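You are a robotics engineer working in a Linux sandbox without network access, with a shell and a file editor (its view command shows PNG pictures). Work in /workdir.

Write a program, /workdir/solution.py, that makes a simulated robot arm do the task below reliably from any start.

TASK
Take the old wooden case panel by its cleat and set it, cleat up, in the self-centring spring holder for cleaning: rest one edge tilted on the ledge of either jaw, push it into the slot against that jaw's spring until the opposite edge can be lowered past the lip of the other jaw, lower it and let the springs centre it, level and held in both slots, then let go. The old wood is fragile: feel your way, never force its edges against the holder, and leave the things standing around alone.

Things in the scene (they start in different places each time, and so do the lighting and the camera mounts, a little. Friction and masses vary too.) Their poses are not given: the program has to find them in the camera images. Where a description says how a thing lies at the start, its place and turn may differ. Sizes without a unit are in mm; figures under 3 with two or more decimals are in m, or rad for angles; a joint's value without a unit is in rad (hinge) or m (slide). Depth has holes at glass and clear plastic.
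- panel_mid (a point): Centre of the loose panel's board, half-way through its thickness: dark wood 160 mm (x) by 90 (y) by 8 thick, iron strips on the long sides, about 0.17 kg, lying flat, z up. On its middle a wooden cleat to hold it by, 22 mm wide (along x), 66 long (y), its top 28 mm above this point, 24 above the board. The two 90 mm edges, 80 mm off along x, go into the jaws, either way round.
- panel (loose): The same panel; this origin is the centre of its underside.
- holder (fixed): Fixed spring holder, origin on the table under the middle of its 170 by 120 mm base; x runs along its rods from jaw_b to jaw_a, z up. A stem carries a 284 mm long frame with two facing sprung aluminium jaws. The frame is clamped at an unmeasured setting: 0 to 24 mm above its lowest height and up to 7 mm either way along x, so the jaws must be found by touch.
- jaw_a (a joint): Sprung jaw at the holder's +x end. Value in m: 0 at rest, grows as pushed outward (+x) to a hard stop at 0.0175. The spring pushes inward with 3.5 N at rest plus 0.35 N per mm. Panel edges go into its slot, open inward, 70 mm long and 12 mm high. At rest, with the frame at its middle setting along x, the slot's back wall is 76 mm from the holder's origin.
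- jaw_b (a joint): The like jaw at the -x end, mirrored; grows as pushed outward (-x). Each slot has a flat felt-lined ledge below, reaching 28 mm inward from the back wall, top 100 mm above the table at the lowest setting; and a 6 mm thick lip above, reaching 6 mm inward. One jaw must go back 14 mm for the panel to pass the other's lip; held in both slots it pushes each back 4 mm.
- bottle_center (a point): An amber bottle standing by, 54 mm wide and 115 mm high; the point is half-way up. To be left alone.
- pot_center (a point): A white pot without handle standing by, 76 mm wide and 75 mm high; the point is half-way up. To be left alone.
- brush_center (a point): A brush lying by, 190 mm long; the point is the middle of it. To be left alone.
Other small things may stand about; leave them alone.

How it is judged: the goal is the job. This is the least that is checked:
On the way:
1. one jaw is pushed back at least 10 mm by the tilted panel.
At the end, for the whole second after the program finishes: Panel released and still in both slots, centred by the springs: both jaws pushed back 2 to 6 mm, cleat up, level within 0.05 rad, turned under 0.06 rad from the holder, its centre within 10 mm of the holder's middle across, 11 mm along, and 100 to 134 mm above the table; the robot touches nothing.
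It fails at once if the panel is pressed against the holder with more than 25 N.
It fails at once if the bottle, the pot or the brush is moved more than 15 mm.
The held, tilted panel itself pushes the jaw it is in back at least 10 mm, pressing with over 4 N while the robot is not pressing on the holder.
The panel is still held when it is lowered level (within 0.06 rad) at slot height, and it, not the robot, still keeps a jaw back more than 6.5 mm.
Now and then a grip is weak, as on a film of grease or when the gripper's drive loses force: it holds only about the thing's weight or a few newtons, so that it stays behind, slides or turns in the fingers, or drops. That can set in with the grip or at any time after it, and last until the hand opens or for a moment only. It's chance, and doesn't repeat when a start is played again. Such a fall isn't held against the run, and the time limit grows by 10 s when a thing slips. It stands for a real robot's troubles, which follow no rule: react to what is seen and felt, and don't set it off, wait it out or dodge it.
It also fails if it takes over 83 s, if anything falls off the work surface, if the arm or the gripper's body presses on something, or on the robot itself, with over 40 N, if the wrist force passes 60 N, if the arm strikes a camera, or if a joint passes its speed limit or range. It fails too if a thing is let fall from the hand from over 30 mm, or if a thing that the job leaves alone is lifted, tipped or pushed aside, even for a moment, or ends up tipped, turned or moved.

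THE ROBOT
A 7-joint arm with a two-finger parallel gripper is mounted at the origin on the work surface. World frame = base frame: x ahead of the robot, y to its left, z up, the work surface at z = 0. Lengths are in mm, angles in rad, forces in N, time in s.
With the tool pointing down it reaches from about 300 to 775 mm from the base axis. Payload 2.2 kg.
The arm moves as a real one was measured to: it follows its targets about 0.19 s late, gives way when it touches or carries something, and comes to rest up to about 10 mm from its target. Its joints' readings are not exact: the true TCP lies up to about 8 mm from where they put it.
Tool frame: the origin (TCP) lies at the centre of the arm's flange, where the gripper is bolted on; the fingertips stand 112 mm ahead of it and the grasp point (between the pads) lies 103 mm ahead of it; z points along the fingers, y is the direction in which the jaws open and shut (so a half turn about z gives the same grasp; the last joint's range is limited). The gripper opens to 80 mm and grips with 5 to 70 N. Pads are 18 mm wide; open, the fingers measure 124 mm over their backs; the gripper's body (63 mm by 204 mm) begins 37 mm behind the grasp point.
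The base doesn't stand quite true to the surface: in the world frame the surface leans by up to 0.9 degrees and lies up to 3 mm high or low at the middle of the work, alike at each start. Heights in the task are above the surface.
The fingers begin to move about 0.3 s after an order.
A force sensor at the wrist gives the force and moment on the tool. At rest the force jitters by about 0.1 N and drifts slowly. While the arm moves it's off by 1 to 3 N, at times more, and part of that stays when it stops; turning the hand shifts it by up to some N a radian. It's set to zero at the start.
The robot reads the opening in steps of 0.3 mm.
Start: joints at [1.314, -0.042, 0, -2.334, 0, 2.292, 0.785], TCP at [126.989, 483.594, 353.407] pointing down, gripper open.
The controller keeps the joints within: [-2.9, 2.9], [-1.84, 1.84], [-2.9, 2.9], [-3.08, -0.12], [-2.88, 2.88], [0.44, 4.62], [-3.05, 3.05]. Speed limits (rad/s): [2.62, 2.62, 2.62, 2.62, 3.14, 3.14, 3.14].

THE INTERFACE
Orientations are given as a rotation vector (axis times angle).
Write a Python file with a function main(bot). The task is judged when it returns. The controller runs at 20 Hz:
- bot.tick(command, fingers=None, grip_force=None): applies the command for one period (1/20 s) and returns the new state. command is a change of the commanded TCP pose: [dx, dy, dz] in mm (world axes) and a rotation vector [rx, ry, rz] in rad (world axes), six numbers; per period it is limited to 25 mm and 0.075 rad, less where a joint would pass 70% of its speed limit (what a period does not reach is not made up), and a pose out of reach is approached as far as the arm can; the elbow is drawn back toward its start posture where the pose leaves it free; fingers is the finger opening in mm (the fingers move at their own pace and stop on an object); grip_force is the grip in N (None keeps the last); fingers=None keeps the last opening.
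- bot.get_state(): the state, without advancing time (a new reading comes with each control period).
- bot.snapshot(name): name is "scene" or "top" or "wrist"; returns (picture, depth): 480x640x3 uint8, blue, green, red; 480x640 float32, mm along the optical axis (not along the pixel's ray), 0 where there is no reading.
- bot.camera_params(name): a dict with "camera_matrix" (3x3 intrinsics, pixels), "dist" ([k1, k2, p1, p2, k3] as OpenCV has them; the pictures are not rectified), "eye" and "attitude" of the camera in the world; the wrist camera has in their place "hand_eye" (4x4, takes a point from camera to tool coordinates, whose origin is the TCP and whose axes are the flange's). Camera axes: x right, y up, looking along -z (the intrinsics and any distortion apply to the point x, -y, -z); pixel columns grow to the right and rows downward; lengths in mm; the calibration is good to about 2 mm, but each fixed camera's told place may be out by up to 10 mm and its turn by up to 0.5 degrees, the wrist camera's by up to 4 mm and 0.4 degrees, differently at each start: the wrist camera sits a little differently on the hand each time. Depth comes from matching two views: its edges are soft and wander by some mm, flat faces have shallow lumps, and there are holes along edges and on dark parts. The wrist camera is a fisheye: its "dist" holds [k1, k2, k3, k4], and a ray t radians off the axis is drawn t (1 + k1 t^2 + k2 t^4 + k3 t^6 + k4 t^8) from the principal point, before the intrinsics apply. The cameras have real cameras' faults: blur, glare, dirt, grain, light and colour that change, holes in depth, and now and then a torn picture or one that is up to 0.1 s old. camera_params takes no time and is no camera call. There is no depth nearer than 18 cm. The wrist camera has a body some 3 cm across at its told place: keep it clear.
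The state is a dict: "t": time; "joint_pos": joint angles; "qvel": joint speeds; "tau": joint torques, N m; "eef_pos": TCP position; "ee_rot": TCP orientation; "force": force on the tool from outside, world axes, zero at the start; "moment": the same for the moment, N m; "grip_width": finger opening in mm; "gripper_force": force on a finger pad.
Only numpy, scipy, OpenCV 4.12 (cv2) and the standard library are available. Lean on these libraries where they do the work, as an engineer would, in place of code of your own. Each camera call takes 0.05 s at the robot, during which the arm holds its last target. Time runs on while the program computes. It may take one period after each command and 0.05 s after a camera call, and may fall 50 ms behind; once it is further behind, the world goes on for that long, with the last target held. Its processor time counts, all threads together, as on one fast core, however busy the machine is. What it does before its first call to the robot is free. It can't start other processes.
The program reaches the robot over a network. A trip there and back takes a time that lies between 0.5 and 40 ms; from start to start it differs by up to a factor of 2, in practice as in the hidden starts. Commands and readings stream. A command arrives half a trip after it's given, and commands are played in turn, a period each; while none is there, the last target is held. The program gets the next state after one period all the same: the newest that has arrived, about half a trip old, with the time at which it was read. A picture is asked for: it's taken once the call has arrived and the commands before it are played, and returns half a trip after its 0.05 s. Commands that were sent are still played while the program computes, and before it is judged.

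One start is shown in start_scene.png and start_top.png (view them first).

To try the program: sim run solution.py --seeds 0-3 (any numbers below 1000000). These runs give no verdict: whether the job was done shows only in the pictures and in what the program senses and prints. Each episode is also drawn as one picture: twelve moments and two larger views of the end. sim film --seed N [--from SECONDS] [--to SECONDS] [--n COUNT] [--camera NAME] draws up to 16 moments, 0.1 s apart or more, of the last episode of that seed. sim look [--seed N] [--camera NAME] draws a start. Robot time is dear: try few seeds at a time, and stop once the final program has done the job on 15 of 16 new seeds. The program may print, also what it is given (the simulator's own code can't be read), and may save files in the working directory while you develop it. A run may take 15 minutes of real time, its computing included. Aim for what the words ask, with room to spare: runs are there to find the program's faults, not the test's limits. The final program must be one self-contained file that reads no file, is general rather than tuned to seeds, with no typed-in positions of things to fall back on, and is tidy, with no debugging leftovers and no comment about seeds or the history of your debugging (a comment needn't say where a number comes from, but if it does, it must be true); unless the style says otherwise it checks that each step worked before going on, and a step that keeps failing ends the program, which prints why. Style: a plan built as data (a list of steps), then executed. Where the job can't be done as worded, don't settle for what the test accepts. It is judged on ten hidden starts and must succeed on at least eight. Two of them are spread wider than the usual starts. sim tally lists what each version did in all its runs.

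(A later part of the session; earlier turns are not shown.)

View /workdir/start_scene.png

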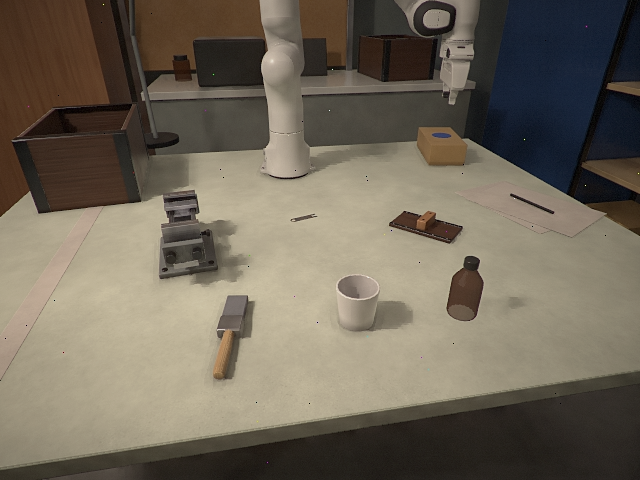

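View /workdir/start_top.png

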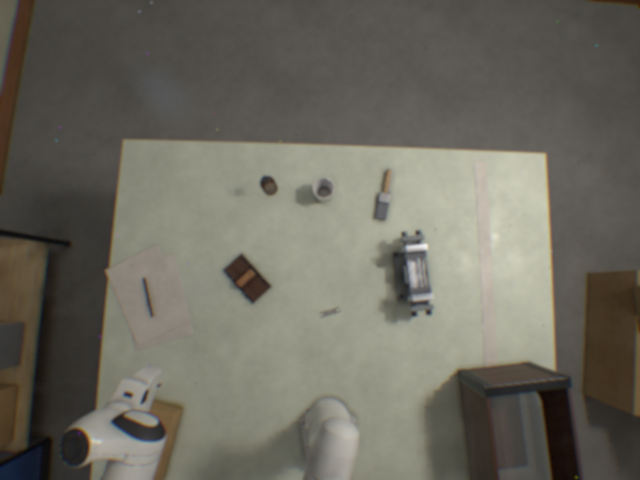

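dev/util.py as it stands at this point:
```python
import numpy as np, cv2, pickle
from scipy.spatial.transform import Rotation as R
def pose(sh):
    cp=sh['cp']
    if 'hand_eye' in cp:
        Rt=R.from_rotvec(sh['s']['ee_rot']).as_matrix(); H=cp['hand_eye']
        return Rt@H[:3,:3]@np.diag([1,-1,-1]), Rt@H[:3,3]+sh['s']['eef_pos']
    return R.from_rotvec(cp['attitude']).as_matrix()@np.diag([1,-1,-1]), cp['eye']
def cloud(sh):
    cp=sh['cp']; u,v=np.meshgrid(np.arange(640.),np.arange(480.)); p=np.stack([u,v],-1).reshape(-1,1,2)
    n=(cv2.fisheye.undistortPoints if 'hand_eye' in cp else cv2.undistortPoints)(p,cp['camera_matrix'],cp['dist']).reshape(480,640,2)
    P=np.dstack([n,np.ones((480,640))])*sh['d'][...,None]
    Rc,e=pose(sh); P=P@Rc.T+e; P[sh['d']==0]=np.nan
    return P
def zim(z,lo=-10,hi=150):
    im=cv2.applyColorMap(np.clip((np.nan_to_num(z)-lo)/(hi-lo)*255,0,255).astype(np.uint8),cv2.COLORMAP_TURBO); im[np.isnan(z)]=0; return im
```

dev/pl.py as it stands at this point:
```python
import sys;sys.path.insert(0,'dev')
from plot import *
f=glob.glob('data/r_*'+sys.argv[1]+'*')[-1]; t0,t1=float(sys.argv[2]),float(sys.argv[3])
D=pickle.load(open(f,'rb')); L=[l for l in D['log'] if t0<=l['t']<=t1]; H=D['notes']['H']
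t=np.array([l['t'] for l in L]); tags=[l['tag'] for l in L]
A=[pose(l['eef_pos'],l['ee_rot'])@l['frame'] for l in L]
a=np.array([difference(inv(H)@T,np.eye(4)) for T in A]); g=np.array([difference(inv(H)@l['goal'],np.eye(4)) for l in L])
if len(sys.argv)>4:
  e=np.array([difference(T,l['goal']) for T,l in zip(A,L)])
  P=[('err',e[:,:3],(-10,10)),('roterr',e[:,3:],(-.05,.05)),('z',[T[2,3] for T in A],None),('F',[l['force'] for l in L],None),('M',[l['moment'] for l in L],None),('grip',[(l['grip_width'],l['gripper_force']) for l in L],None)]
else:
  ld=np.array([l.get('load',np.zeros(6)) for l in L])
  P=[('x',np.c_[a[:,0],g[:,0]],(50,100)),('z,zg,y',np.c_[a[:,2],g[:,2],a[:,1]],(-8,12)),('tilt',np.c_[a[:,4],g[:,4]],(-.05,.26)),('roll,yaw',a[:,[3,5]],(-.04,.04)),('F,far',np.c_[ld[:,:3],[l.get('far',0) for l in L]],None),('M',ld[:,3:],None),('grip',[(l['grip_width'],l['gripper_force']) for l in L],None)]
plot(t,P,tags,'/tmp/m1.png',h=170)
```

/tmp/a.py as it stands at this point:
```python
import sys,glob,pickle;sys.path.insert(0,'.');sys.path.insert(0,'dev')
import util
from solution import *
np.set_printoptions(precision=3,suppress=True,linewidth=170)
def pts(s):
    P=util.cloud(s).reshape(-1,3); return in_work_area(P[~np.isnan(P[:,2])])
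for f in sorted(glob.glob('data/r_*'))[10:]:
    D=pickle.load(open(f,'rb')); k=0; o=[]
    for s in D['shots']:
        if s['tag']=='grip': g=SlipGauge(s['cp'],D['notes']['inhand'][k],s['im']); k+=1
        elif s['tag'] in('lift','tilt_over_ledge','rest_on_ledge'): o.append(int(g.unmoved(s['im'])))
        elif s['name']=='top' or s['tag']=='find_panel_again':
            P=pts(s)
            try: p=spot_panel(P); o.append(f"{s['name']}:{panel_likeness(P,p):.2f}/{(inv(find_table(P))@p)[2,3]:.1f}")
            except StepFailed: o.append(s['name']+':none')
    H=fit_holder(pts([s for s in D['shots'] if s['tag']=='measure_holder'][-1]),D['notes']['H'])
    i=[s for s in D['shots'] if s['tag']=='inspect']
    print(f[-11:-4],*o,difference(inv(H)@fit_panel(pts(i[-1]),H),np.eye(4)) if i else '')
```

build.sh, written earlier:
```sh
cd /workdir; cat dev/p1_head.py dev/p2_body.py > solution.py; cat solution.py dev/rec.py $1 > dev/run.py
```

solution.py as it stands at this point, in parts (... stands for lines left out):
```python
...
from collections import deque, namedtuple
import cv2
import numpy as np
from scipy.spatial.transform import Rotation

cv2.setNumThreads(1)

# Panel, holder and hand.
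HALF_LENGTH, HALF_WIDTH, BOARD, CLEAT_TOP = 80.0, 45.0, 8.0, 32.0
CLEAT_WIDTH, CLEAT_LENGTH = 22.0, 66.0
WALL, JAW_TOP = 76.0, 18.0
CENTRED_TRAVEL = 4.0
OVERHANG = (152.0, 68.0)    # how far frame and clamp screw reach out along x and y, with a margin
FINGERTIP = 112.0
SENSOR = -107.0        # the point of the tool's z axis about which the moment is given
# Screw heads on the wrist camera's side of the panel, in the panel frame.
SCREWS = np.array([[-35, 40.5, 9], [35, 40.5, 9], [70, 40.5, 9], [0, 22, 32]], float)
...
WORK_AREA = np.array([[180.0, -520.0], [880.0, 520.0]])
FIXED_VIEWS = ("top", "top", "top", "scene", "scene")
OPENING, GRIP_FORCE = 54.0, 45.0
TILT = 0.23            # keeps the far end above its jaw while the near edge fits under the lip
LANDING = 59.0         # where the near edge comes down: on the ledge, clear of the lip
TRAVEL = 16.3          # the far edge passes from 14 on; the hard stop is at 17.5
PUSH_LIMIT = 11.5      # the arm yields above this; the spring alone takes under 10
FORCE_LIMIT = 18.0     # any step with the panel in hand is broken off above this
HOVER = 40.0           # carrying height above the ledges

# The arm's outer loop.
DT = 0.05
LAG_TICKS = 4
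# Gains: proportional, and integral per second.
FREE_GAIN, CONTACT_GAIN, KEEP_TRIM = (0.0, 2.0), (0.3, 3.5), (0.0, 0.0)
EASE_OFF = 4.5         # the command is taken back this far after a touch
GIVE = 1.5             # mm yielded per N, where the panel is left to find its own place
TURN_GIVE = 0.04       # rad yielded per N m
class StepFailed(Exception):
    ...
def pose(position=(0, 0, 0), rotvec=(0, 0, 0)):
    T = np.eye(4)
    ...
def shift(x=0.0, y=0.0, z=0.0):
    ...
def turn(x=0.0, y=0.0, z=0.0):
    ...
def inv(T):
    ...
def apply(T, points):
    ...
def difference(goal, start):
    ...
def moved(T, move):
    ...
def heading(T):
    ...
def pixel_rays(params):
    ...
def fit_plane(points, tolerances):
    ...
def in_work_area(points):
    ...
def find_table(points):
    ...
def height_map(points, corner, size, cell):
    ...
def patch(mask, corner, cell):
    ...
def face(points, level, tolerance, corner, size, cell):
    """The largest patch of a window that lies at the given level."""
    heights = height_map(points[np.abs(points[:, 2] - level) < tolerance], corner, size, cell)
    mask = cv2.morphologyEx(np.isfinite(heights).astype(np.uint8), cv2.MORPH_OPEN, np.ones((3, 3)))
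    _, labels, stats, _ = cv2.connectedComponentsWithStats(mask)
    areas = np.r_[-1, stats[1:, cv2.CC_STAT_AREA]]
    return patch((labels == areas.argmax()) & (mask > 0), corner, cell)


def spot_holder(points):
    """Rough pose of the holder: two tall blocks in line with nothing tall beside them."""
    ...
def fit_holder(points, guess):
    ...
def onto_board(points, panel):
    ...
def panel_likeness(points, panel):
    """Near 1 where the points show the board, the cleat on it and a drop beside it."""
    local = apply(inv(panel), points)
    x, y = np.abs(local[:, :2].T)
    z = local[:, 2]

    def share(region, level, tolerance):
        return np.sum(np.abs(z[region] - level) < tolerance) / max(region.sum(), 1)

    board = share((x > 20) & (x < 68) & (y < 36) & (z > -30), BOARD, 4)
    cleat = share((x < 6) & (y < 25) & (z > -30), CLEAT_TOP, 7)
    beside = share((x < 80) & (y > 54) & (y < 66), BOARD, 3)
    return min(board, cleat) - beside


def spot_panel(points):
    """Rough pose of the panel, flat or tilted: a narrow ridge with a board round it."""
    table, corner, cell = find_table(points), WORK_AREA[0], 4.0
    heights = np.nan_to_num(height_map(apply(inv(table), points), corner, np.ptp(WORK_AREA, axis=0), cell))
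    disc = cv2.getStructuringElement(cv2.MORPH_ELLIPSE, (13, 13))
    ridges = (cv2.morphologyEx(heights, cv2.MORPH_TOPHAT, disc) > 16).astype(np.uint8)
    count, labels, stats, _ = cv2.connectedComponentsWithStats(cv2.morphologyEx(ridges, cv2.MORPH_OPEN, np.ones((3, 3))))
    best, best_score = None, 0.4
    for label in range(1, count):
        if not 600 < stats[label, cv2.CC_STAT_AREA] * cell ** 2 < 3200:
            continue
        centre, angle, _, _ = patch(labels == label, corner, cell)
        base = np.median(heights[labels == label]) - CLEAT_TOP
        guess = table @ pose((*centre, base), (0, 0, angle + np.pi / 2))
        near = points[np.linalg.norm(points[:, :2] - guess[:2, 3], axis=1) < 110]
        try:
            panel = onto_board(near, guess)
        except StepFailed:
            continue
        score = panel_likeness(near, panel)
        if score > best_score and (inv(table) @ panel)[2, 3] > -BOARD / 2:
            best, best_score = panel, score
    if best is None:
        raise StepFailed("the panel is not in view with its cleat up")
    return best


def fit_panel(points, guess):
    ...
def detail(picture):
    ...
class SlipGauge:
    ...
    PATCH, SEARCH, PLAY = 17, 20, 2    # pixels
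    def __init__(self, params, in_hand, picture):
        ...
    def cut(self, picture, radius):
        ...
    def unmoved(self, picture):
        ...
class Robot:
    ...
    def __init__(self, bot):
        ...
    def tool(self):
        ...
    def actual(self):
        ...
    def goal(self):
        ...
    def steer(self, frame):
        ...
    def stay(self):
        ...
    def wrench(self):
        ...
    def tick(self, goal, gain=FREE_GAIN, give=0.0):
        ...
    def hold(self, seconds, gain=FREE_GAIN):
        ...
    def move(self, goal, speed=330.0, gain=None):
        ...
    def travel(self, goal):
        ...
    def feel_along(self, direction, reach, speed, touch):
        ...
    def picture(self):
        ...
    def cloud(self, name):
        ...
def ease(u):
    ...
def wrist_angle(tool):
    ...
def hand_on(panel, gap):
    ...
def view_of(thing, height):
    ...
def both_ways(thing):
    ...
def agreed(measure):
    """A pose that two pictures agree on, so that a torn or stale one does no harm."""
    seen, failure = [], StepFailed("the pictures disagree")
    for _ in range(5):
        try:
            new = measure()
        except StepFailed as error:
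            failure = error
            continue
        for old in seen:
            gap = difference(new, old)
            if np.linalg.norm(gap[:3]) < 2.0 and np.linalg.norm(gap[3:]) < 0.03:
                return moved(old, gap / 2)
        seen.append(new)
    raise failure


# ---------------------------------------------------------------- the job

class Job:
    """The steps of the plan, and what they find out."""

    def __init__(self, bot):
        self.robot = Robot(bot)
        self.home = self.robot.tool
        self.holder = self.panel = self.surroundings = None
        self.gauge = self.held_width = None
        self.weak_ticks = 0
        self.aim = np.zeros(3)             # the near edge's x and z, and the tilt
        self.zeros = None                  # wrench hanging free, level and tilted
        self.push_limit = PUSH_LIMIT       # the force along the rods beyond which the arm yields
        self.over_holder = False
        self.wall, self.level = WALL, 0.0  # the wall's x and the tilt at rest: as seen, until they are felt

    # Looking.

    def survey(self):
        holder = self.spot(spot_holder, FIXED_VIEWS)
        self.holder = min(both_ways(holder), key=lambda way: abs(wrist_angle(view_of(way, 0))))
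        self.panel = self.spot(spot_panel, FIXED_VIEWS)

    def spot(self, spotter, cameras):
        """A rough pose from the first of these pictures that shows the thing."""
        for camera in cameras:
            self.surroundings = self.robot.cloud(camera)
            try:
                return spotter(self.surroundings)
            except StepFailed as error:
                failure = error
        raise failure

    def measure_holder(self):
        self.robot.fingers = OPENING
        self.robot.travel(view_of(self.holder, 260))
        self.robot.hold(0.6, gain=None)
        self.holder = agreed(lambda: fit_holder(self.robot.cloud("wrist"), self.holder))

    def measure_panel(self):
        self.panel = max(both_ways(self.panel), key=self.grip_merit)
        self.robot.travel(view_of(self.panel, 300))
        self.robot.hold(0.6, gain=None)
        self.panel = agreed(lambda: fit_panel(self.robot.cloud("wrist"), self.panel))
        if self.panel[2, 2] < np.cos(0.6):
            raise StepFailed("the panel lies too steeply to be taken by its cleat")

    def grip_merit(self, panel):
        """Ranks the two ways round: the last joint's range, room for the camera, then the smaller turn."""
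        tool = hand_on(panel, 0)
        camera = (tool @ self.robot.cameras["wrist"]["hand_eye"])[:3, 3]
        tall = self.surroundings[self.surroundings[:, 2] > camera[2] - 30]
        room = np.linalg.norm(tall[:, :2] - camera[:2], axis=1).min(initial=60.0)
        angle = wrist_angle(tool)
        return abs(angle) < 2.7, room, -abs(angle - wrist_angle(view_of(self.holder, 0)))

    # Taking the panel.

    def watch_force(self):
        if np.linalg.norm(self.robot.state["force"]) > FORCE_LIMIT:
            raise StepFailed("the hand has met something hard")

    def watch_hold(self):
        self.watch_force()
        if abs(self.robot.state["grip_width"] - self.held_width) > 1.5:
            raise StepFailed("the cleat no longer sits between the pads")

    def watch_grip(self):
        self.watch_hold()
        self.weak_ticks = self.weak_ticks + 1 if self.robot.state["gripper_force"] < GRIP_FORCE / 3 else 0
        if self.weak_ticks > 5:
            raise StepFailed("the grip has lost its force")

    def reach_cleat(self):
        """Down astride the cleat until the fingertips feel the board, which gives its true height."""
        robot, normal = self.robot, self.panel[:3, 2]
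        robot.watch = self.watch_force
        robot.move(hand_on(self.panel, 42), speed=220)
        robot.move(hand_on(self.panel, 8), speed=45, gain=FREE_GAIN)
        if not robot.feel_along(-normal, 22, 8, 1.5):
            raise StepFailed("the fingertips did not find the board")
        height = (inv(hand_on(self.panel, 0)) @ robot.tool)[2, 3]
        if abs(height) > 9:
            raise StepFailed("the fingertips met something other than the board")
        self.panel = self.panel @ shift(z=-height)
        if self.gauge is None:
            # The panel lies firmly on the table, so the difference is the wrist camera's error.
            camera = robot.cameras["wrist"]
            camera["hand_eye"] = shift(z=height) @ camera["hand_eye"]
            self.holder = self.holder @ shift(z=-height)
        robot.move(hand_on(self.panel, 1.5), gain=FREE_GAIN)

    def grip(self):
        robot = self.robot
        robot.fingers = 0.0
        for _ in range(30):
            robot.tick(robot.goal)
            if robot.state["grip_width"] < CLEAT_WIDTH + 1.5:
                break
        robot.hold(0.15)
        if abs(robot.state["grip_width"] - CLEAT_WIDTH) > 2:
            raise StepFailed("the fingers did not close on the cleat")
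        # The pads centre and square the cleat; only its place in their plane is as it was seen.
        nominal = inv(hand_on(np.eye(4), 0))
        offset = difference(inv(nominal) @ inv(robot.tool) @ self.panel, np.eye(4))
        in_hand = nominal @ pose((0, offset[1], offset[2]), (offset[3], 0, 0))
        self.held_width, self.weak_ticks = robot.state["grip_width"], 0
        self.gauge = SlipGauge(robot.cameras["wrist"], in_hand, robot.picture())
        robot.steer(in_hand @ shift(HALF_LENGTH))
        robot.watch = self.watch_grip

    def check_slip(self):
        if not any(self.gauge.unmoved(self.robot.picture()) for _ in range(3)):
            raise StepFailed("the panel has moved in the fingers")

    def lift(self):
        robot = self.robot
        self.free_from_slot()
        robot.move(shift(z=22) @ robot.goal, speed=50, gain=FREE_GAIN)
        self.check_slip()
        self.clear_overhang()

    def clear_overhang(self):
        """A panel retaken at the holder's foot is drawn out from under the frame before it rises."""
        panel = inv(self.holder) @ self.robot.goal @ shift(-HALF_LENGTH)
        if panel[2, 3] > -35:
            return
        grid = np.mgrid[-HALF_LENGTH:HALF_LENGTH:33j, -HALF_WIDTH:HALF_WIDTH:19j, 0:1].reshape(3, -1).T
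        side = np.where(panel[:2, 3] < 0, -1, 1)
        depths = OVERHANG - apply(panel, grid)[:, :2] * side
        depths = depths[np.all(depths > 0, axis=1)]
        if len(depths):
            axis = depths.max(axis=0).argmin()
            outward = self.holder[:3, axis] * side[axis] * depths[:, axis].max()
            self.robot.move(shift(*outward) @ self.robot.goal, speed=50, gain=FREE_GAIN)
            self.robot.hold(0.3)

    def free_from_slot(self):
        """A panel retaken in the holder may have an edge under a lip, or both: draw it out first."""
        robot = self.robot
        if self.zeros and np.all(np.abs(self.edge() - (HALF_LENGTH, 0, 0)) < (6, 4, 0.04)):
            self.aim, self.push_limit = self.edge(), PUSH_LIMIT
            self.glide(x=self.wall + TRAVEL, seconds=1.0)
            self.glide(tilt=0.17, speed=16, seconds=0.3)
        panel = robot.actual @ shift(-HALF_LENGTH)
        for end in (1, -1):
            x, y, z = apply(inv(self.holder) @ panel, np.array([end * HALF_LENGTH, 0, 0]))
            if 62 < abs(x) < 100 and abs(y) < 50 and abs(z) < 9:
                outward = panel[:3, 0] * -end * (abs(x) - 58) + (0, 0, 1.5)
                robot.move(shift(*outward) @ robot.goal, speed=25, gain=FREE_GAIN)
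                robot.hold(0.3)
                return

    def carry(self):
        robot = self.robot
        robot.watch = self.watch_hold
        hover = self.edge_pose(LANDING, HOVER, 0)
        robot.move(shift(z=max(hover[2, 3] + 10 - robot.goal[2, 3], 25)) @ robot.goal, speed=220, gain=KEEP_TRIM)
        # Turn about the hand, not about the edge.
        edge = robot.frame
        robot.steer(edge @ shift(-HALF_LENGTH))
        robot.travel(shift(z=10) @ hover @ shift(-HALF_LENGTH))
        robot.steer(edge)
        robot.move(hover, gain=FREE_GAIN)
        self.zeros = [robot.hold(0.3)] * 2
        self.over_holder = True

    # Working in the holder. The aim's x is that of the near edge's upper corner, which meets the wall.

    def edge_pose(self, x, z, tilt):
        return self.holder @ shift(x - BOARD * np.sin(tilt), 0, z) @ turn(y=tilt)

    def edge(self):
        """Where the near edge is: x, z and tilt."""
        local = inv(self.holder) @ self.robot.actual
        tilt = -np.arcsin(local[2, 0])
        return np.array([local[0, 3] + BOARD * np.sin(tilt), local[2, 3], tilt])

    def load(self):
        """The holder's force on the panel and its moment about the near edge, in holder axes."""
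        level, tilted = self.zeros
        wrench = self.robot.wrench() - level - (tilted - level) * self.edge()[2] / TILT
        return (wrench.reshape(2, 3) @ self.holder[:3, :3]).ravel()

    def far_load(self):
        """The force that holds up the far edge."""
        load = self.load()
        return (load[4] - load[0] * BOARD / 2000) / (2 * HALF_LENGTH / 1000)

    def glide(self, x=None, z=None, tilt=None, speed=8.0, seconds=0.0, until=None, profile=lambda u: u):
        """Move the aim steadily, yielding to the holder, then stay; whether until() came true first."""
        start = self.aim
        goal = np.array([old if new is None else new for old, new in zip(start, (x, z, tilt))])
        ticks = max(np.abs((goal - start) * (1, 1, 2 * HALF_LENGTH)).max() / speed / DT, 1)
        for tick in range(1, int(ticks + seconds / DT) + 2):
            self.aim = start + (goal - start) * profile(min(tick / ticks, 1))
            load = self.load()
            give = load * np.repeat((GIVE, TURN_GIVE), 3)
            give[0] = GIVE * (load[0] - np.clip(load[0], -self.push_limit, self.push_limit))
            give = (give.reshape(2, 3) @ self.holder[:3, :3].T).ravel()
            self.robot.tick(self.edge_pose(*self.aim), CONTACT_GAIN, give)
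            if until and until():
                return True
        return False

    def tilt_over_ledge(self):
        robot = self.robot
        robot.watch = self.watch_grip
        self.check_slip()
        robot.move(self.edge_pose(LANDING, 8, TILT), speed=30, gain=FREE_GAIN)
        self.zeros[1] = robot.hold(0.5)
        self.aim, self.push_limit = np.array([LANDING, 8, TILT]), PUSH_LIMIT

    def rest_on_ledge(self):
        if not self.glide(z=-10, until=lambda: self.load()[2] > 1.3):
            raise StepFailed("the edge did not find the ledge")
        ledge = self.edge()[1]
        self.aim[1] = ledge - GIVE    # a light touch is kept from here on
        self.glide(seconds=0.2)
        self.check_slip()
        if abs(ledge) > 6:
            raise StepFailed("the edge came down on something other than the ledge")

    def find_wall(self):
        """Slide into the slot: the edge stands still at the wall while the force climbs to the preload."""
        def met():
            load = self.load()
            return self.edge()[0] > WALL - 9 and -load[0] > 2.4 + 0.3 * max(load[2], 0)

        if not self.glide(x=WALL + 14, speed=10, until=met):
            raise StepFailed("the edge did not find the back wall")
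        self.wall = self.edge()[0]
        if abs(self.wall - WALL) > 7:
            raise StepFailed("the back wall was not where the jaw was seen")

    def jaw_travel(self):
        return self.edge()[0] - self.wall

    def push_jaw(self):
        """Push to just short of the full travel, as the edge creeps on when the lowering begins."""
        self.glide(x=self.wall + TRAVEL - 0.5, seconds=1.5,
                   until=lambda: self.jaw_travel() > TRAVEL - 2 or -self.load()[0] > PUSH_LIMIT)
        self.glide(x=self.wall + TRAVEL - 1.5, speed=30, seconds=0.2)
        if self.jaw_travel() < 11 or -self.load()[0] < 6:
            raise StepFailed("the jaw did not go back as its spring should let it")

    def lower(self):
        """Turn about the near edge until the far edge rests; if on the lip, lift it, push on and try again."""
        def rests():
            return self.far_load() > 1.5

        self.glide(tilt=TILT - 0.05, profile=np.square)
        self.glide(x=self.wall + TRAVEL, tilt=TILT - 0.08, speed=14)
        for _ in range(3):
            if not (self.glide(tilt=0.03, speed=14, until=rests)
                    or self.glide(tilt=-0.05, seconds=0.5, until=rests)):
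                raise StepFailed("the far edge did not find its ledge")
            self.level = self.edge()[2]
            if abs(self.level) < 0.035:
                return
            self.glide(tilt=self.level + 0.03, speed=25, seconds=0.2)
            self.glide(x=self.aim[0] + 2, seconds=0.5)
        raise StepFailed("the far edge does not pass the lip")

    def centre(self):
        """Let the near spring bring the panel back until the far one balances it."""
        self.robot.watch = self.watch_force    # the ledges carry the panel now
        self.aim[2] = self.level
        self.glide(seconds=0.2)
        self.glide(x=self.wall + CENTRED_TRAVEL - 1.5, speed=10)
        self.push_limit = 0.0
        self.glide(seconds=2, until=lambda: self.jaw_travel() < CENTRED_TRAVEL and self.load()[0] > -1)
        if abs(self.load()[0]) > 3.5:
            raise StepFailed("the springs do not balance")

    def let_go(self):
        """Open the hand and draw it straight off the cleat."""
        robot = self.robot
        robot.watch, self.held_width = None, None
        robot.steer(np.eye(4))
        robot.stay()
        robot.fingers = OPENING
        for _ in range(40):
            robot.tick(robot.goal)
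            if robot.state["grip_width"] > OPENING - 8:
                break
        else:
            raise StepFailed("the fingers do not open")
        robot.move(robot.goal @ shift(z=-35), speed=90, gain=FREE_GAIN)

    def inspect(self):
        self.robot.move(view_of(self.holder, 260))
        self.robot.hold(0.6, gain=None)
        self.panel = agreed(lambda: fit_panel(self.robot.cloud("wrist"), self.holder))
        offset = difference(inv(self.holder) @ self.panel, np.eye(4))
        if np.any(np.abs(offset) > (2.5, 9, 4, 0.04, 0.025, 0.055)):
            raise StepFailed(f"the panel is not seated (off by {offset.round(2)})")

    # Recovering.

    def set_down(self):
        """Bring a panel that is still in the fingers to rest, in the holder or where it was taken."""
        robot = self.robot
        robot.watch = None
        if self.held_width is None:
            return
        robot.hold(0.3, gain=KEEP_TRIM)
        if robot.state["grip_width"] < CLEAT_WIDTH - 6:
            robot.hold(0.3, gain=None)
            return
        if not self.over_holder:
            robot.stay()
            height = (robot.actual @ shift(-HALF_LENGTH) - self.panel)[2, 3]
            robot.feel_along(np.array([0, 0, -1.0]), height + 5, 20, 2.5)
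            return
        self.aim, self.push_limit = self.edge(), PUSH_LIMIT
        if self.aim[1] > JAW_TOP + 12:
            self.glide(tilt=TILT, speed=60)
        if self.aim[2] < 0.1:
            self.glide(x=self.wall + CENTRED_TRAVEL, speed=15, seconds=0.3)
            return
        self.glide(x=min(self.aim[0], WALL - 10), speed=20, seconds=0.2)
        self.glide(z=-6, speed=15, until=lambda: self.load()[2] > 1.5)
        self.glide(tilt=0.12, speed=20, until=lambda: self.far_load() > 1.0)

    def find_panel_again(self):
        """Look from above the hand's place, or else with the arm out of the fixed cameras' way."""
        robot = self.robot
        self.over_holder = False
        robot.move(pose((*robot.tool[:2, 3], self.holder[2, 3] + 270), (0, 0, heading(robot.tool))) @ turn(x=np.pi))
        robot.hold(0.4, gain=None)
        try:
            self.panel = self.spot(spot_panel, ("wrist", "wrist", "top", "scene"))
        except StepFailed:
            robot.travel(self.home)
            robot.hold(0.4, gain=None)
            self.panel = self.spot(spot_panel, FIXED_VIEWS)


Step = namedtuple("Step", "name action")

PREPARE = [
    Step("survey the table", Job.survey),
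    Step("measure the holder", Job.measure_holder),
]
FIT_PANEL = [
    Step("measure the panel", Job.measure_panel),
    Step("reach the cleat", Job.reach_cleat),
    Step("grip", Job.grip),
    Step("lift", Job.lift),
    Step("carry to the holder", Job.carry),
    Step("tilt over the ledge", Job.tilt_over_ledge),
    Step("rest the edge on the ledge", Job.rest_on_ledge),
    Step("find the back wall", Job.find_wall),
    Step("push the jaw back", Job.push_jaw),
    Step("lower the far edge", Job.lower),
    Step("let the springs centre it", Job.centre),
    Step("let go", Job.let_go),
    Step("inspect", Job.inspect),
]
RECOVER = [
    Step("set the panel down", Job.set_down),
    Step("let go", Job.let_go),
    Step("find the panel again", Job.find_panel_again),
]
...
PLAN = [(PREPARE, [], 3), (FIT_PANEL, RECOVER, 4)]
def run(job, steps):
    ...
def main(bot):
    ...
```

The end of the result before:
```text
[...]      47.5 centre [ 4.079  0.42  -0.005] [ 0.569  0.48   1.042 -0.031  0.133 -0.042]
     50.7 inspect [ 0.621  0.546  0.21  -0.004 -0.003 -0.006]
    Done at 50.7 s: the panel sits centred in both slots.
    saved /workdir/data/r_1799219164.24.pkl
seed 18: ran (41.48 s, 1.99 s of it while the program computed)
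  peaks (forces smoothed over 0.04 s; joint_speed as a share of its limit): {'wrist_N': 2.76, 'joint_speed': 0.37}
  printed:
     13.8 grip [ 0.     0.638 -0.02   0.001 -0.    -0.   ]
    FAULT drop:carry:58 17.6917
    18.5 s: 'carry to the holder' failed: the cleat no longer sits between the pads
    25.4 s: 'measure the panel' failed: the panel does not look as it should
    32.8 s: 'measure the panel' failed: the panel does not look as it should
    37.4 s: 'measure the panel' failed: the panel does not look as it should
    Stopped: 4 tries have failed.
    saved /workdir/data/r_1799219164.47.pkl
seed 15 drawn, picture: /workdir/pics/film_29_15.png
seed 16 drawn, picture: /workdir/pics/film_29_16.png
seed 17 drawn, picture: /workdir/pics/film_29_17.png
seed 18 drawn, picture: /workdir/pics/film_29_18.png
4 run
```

```bash
cd /workdir; python3 - <<'E'
import sys,glob,pickle;sys.path.insert(0,'dev');sys.path.insert(0,'.')
import util
from solution import *
np.set_printoptions(precision=3,suppress=True,linewidth=170)
D=pickle.load(open(glob.glob('data/*9164.47*')[0],'rb'))
S=[s for s in D['shots'] if s['tag'] in('find_panel_again','measure_panel')][2:]
print([(s['tag'],s['name'],round(s['s']['t'],1)) for s in S])
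S=[S[0],S[3],S[-1]]
cv2.imwrite('/tmp/m3.png',np.hstack([np.vstack([s['im'],util.zim(util.cloud(s)[...,2],-10,200)]) for s in S]))
E
python3 dev/pl.py 9164.24 19 33 w
```

View /tmp/m3.png

View /tmp/m1.png

View /workdir/pics/film_29_17.png

```text
[('find_panel_again', 'wrist', 22.2), ('measure_panel', 'wrist', 24.9), ('measure_panel', 'wrist', 25.0), ('measure_panel', 'wrist', 25.1), ('measure_panel', 'wrist', 25.3), ('measure_panel', 'wrist', 25.4), ('find_panel_again', 'wrist', 27.7), ('measure_panel', 'wrist', 32.4), ('measure_panel', 'wrist', 32.5), ('measure_panel', 'wrist', 32.7), ('measure_panel', 'wrist', 32.7), ('measure_panel', 'wrist', 32.8), ('find_panel_again', 'wrist', 35.2), ('find_panel_again', 'wrist', 35.4), ('measure_panel', 'wrist', 37.0), ('measure_panel', 'wrist', 37.2), ('measure_panel', 'wrist', 37.2), ('measure_panel', 'wrist', 37.4), ('measure_panel', 'wrist', 37.4), ('find_panel_again', 'wrist', 39.8)]
```

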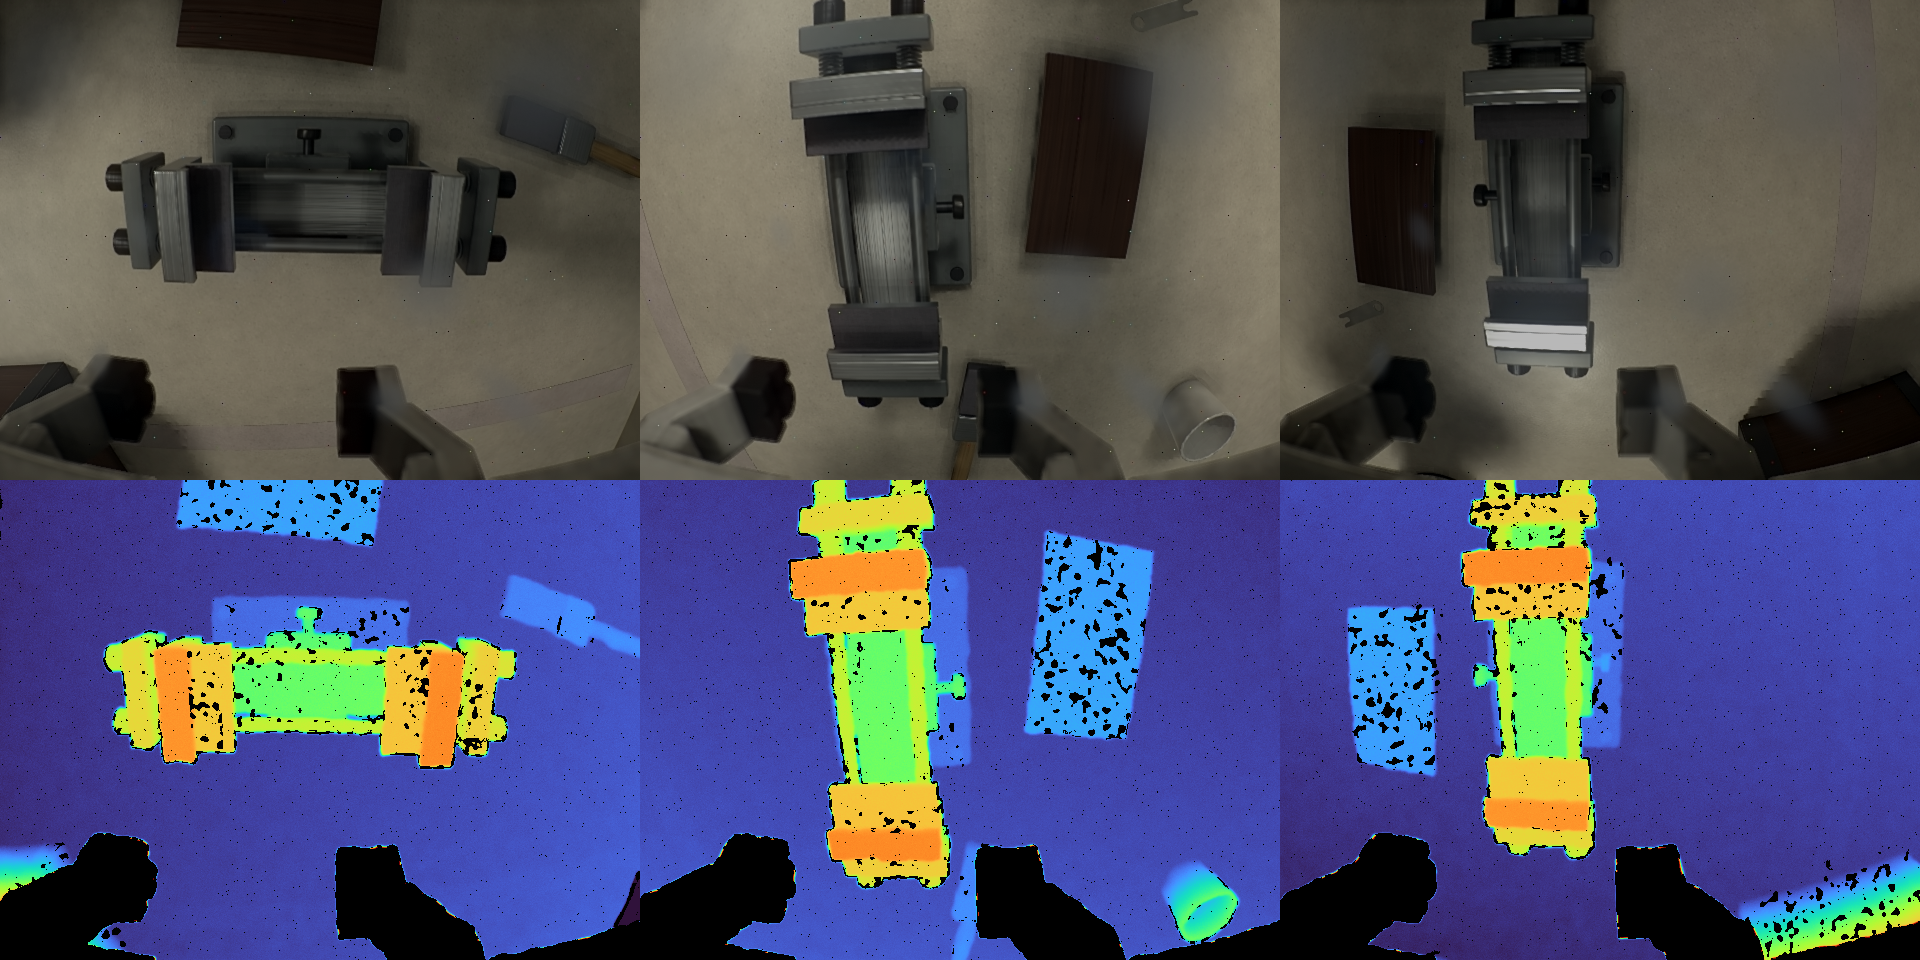

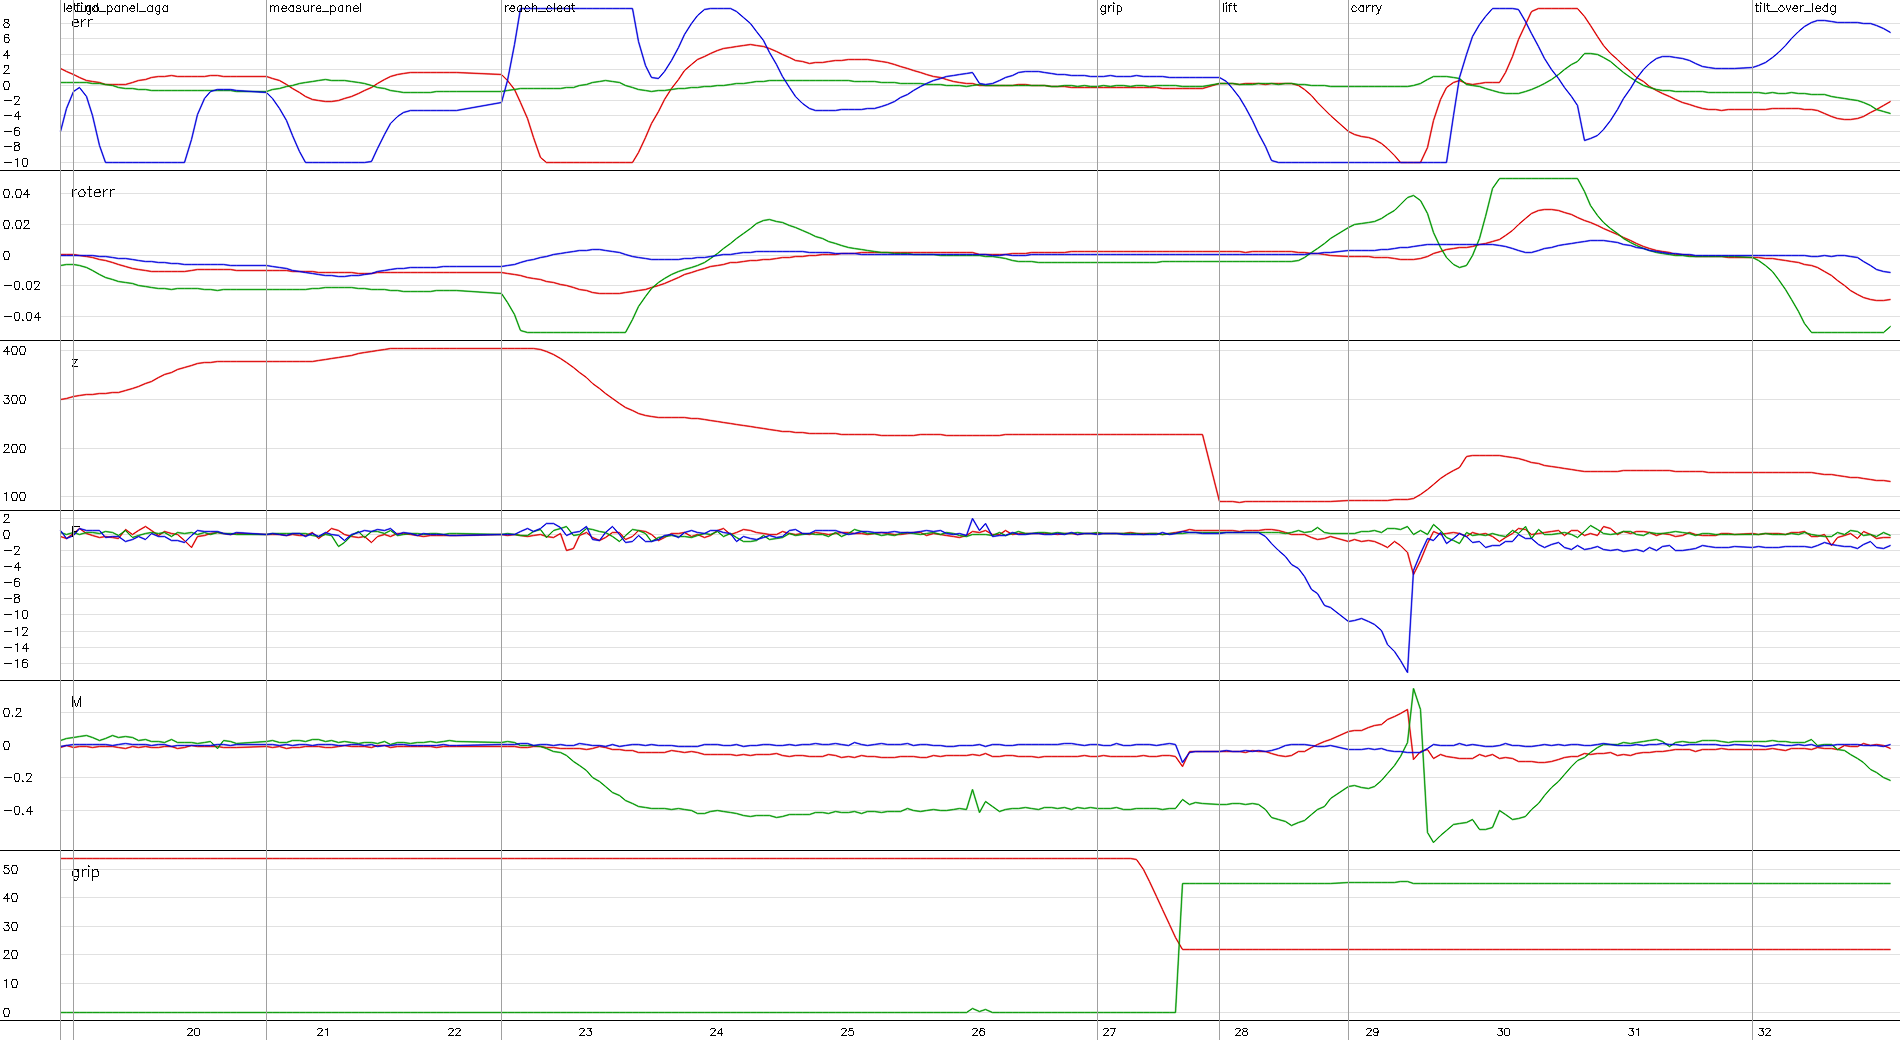

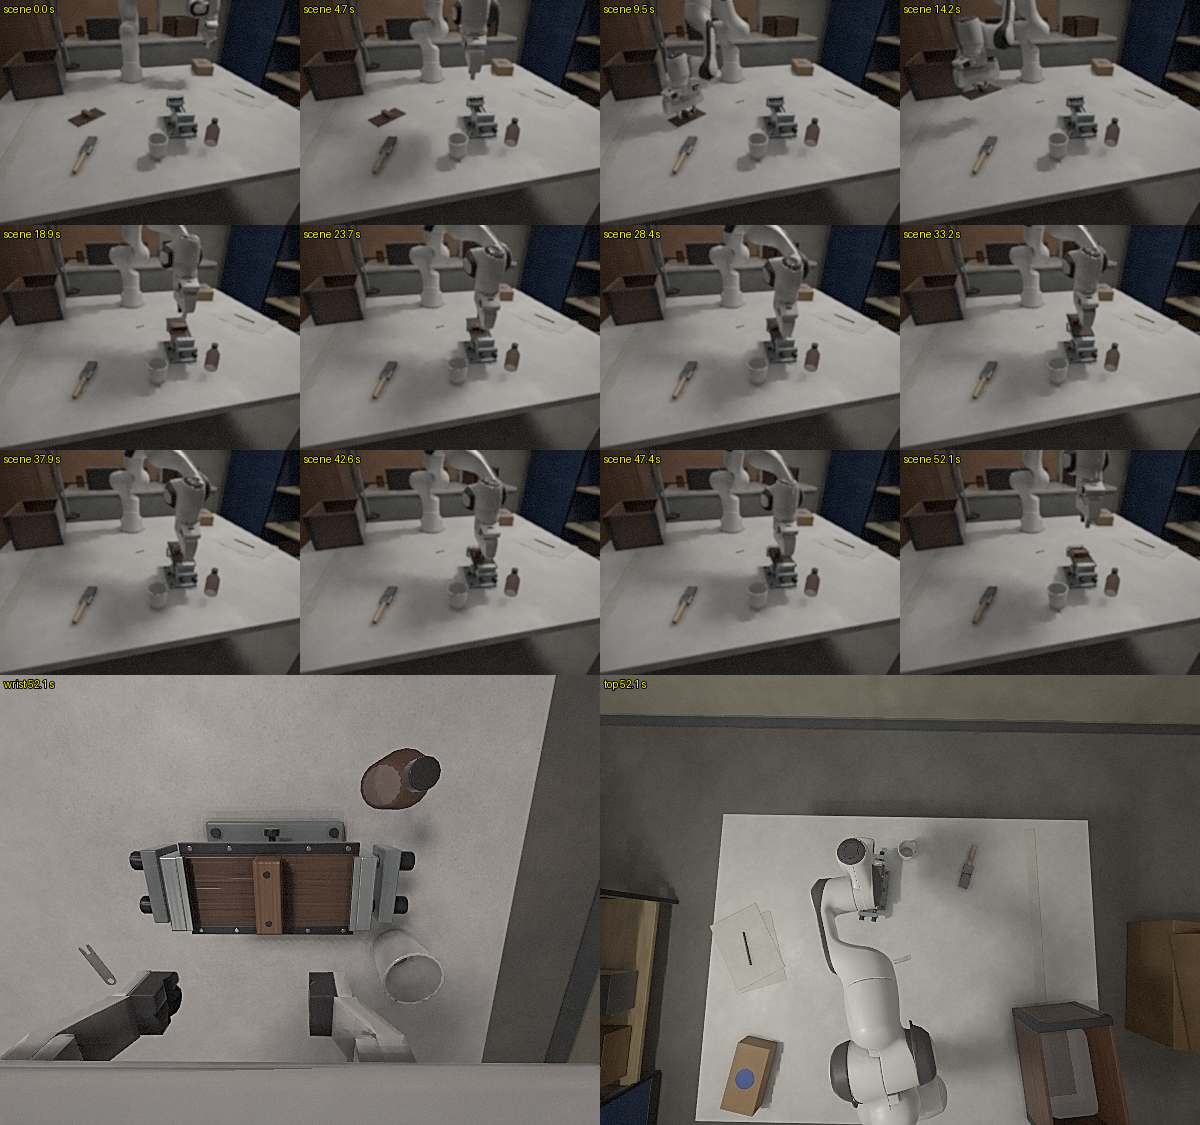

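```bash
cd /workdir; python3 - <<'E'
def sub(s,a,b):
    assert s.count(a)==1,(s.count(a),a); return s.replace(a,b)
s=open('dev/p1_head.py').read()
s=sub(s,'''    mask = cv2.morphologyEx(np.isfinite(heights).astype(np.uint8), cv2.MORPH_OPEN, np.ones((3, 3)))
    _, labels, stats, _ = cv2.connectedComponentsWithStats(mask)
    areas = np.r_[-1, stats[1:, cv2.CC_STAT_AREA]]
    return patch((labels == areas.argmax()) & (mask > 0), corner, cell)
''','''    mask = cv2.morphologyEx(np.isfinite(heights).astype(np.uint8), cv2.MORPH_OPEN, np.ones((3, 3)))
    mask = cv2.morphologyEx(mask, cv2.MORPH_CLOSE, np.ones((5, 5)))
    outlines = cv2.findContours(mask, cv2.RETR_EXTERNAL, cv2.CHAIN_APPROX_SIMPLE)[0]
    filled = np.zeros_like(mask)
    if outlines:
        cv2.fillConvexPoly(filled, cv2.convexHull(max(outlines, key=cv2.contourArea)), 1)
    return patch(filled, corner, cell)
''')
s=sub(s,'"""The largest patch of a window that lies at the given level."""','"""The largest patch of a window that lies at the given level, its depth holes filled."""')
s=sub(s,'''    return min(board, cleat) - beside
''','''    counts = np.histogram2d(*local[np.abs(z - BOARD) < 4, :2].T, bins=(12, 4), range=((-72, 72), (-36, 36)))[0]
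    covered = np.mean(np.r_[counts[:4], counts[-4:]] > 0)
    return min(board, cleat, 2 * covered - 1) - beside
''')
s=sub(s,"    count, labels, stats, _ = cv2.connectedComponentsWithStats(cv2.morphologyEx(ridges, cv2.MORPH_OPEN, np.ones((3, 3))))\n","    ridges = cv2.morphologyEx(ridges, cv2.MORPH_OPEN, np.ones((3, 3)))\n    count, labels, stats, _ = cv2.connectedComponentsWithStats(ridges)\n")
s=sub(s,"WALL, JAW_TOP = 76.0, 18.0","LEDGE_TIP, LIP_TIP, WALL, JAW_TOP = 48.0, 70.0, 76.0, 18.0")
s=sub(s,"FORCE_LIMIT = 18.0     # any step with the panel in hand is broken off above this\n","SLOT_LIMIT = 18.0      # work against the springs is broken off above this force\nFREE_LIMIT = 12.0      # and reaching, lifting and carrying above this\n")
open('dev/p1_head.py','w').write(s)
s=open('dev/p2_body.py').read()
s=sub(s,'''            if 62 < abs(x) < 100 and abs(y) < 50 and abs(z) < 9:
                outward = panel[:3, 0] * -end * (abs(x) - 58) + (0, 0, 1.5)
''','''            trapped = abs(x) - (LEDGE_TIP if z < -5 else LIP_TIP) + 12
            if 3 < trapped < 42 and abs(y) < 50 and -45 < z < 9:
                outward = panel[:3, 0] * -end * trapped + (0, 0, 1.5)
''')
s=sub(s,"may have an edge under a lip, or both: draw it out first.","may have an edge under a lip or a ledge, or be in both slots: draw it out.")
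s=sub(s,"> FORCE_LIMIT:","> self.force_limit:")
s=sub(s,"        self.over_holder = False\n        self.wall","        self.force_limit = FREE_LIMIT\n        self.over_holder = False\n        self.wall")
s=sub(s,"        robot.watch = self.watch_force\n        robot.move(hand_on","        robot.watch, self.force_limit = self.watch_force, FREE_LIMIT\n        robot.move(hand_on")
s=sub(s,'''            self.aim, self.push_limit = self.edge(), PUSH_LIMIT
            self.glide(x=self.wall + TRAVEL, seconds=1.0)
''','''            self.begin_gliding(self.edge())
            self.glide(x=self.wall + TRAVEL, seconds=1.0)
''')
s=sub(s,"        self.free_from_slot()\n","        self.free_from_slot()\n        self.force_limit = FREE_LIMIT\n")
s=sub(s,"        self.aim, self.push_limit = np.array([LANDING, 8, TILT]), PUSH_LIMIT\n","        self.begin_gliding(np.array([LANDING, 8, TILT]))\n")
s=sub(s,"        self.aim, self.push_limit = self.edge(), PUSH_LIMIT\n        if self.aim[1]","        self.begin_gliding(self.edge())\n        if self.aim[1]")
s=sub(s,"    def glide(self","    def begin_gliding(self, aim):\n        self.aim, self.push_limit, self.force_limit = aim, PUSH_LIMIT, SLOT_LIMIT\n\n    def glide(self")
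open('dev/p2_body.py','w').write(s)
E
sh dev/build.sh dev/fault.py; awk 'length>120{print FILENAME": "FNR}' solution.py; python3 /tmp/a.py 2>&1 | cut -c1-220; python3 - <<'E'
import sys,glob,pickle;sys.path.insert(0,'/workdir')
from solution import *
np.set_printoptions(precision=2,suppress=True)
for f in sorted(glob.glob('/workdir/data/r_*'))[-16:]:
    D=pickle.load(open(f,'rb'));L=D['log']
    m={}
    for l in L:
        if l['tag'] in('reach_cleat','grip','lift','carry','tilt_over_ledge'): m[l['tag']]=max(m.get(l['tag'],0),round(float(np.linalg.norm(l['force'])),1))
    print(f[-11:-4],m)
    if '9164.24' in f:
        l=[l for l in L if l['tag']=='lift' and l['t']>20][0]; print(inv(D['notes']['H'])@pose(l['eef_pos'],l['ee_rot'])@l['frame'])
E
```

```text
8120.43 top:0.82/0.2 1 1 wrist:1.00/112.2 1 1 wrist:1.00/112.9 1 1 wrist:1.00/112.5 
8120.48 top:0.85/-0.4 1 1 wrist:1.00/127.3 1 1 [ 1.659  0.835  0.202 -0.002 -0.002 -0.025]
8380.41 top:0.85/-0.1 1 1 [ 1.149  0.484  0.902 -0.002 -0.005  0.004]
8380.57 top:0.86/-0.4 1 1 [ 0.829  0.197  0.387 -0.002  0.001 -0.012]
8380.58 top:0.85/0.5 1 1 [ 1.061 -0.302  0.765  0.001  0.    -0.004]
8380.78 top:0.82/-0.2 1 1 [ 1.033  0.709  0.305 -0.001 -0.002 -0.005]
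8591.47 top:0.89/-0.5 top:0.83/-0.5 top:0.82/-0.6 wrist:1.00/-0.0 1 1 1 [ 1.131  0.25   0.906  0.003 -0.003 -0.01 ]
8591.68 top:0.84/-0.5 top:0.79/-0.5 top:0.84/-0.1 1 wrist:0.91/8.5 1 0 0 0 wrist:1.00/122.2 1 1 1 [ 0.292  0.017  0.278  0.001 -0.001  0.006]
8591.80 top:0.88/-0.6 top:0.86/-0.6 top:0.77/-0.5 1 1 1 wrist:1.00/120.1 1 1 1 [ 0.604  0.61   0.762 -0.002 -0.006 -0.002]
8592.30 top:0.81/-0.9 top:0.82/0.0 top:0.82/-0.5 1 1 1 wrist:1.00/133.5 1 1 1 [ 1.265  0.24   0.222 -0.003 -0.002  0.   ]
8871.53 top:0.71/-1.0 top:0.80/-0.4 top:0.79/-0.1 0 0 0 wrist:1.00/115.6 wrist:1.00/113.6 1 1 1 [ 0.559 -1.304  0.151  0.002 -0.001  0.012]
8871.60 top:0.78/-0.5 top:0.75/-0.2 top:0.86/-0.2 1 wrist:1.00/-0.1 1 1 1 [ 0.395  0.848  1.05   0.006 -0.003  0.009]
8871.79 top:0.79/-0.9 top:0.84/-0.0 top:0.79/-0.6 1 1 1 wrist:1.00/117.8 1 1 1 [ 1.406  1.775  0.229 -0.004 -0.003 -0.007]
8871.99 top:0.85/-0.1 top:0.82/0.5 top:0.87/0.7 1 wrist:none wrist:none wrist:none top:0.86/0.0 1 1 1 [ 0.397  1.17   0.8   -0.003 -0.003  0.008]
9164.13 top:0.68/0.1 top:0.79/-0.1 1 wrist:1.00/-0.0 1 1 1 [ 0.314 -0.89   0.206  0.002 -0.002 -0.001]
9164.24 top:0.81/-0.3 top:0.84/-0.1 1 wrist:0.91/102.0 1 1 1 [ 0.803  0.442  0.192 -0.004 -0.003 -0.004]
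9164.41 top:0.86/-0.0 top:0.84/-0.1 1 1 wrist:1.00/129.4 1 1 1 [ 0.105  0.335  0.884 -0.004 -0.005 -0.007]
9164.47 top:0.85/0.2 top:0.79/0.5 1 wrist:none wrist:none wrist:none wrist:none wrist:none 
8380.41 {'reach_cleat': 5.6, 'grip': 3.3, 'lift': 2.7, 'carry': 4.0, 'tilt_over_ledge': 2.5}
8380.57 {'reach_cleat': 4.0, 'grip': 1.9, 'lift': 2.9, 'carry': 5.4, 'tilt_over_ledge': 2.8}
8380.58 {'reach_cleat': 3.9, 'grip': 4.5, 'lift': 2.5, 'carry': 4.3, 'tilt_over_ledge': 2.5}
8380.78 {'reach_cleat': 5.7, 'grip': 5.6, 'lift': 3.1, 'carry': 4.3, 'tilt_over_ledge': 3.0}
8591.47 {'reach_cleat': 4.8, 'grip': 2.0, 'lift': 2.1, 'carry': 4.8, 'tilt_over_ledge': 2.0}
8591.68 {'reach_cleat': 6.1, 'grip': 4.1, 'lift': 2.9, 'carry': 14.2, 'tilt_over_ledge': 2.4}
8591.80 {'reach_cleat': 2.9, 'grip': 1.6, 'lift': 2.9, 'carry': 4.0, 'tilt_over_ledge': 3.0}
8592.30 {'reach_cleat': 3.9, 'grip': 3.1, 'lift': 3.3, 'carry': 5.6, 'tilt_over_ledge': 2.8}
8871.53 {'reach_cleat': 6.8, 'grip': 5.7, 'lift': 10.4, 'carry': 4.6, 'tilt_over_ledge': 3.0}
8871.60 {'reach_cleat': 6.1, 'grip': 2.6, 'lift': 2.8, 'carry': 4.7, 'tilt_over_ledge': 2.8}
8871.79 {'reach_cleat': 5.5, 'grip': 8.9, 'lift': 10.4, 'carry': 4.0, 'tilt_over_ledge': 2.0}
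8871.99 {'reach_cleat': 5.3, 'grip': 4.6, 'lift': 2.5, 'carry': 4.4, 'tilt_over_ledge': 3.0}
9164.13 {'reach_cleat': 3.1, 'grip': 1.9, 'lift': 3.2, 'carry': 4.0, 'tilt_over_ledge': 2.5}
9164.24 {'reach_cleat': 5.0, 'grip': 2.5, 'lift': 9.0, 'carry': 17.3, 'tilt_over_ledge': 2.1}
[[  0.96   0.     0.27  58.06]
 [ -0.     1.     0.    -3.62]
 [ -0.27  -0.     0.96 -19.11]
 [  0.     0.     0.     1.  ]]
9164.41 {'reach_cleat': 7.3, 'grip': 2.4, 'lift': 2.6, 'carry': 3.2, 'tilt_over_ledge': 3.4}
9164.47 {'reach_cleat': 3.9, 'grip': 1.3, 'lift': 2.7, 'carry': 4.5}
```

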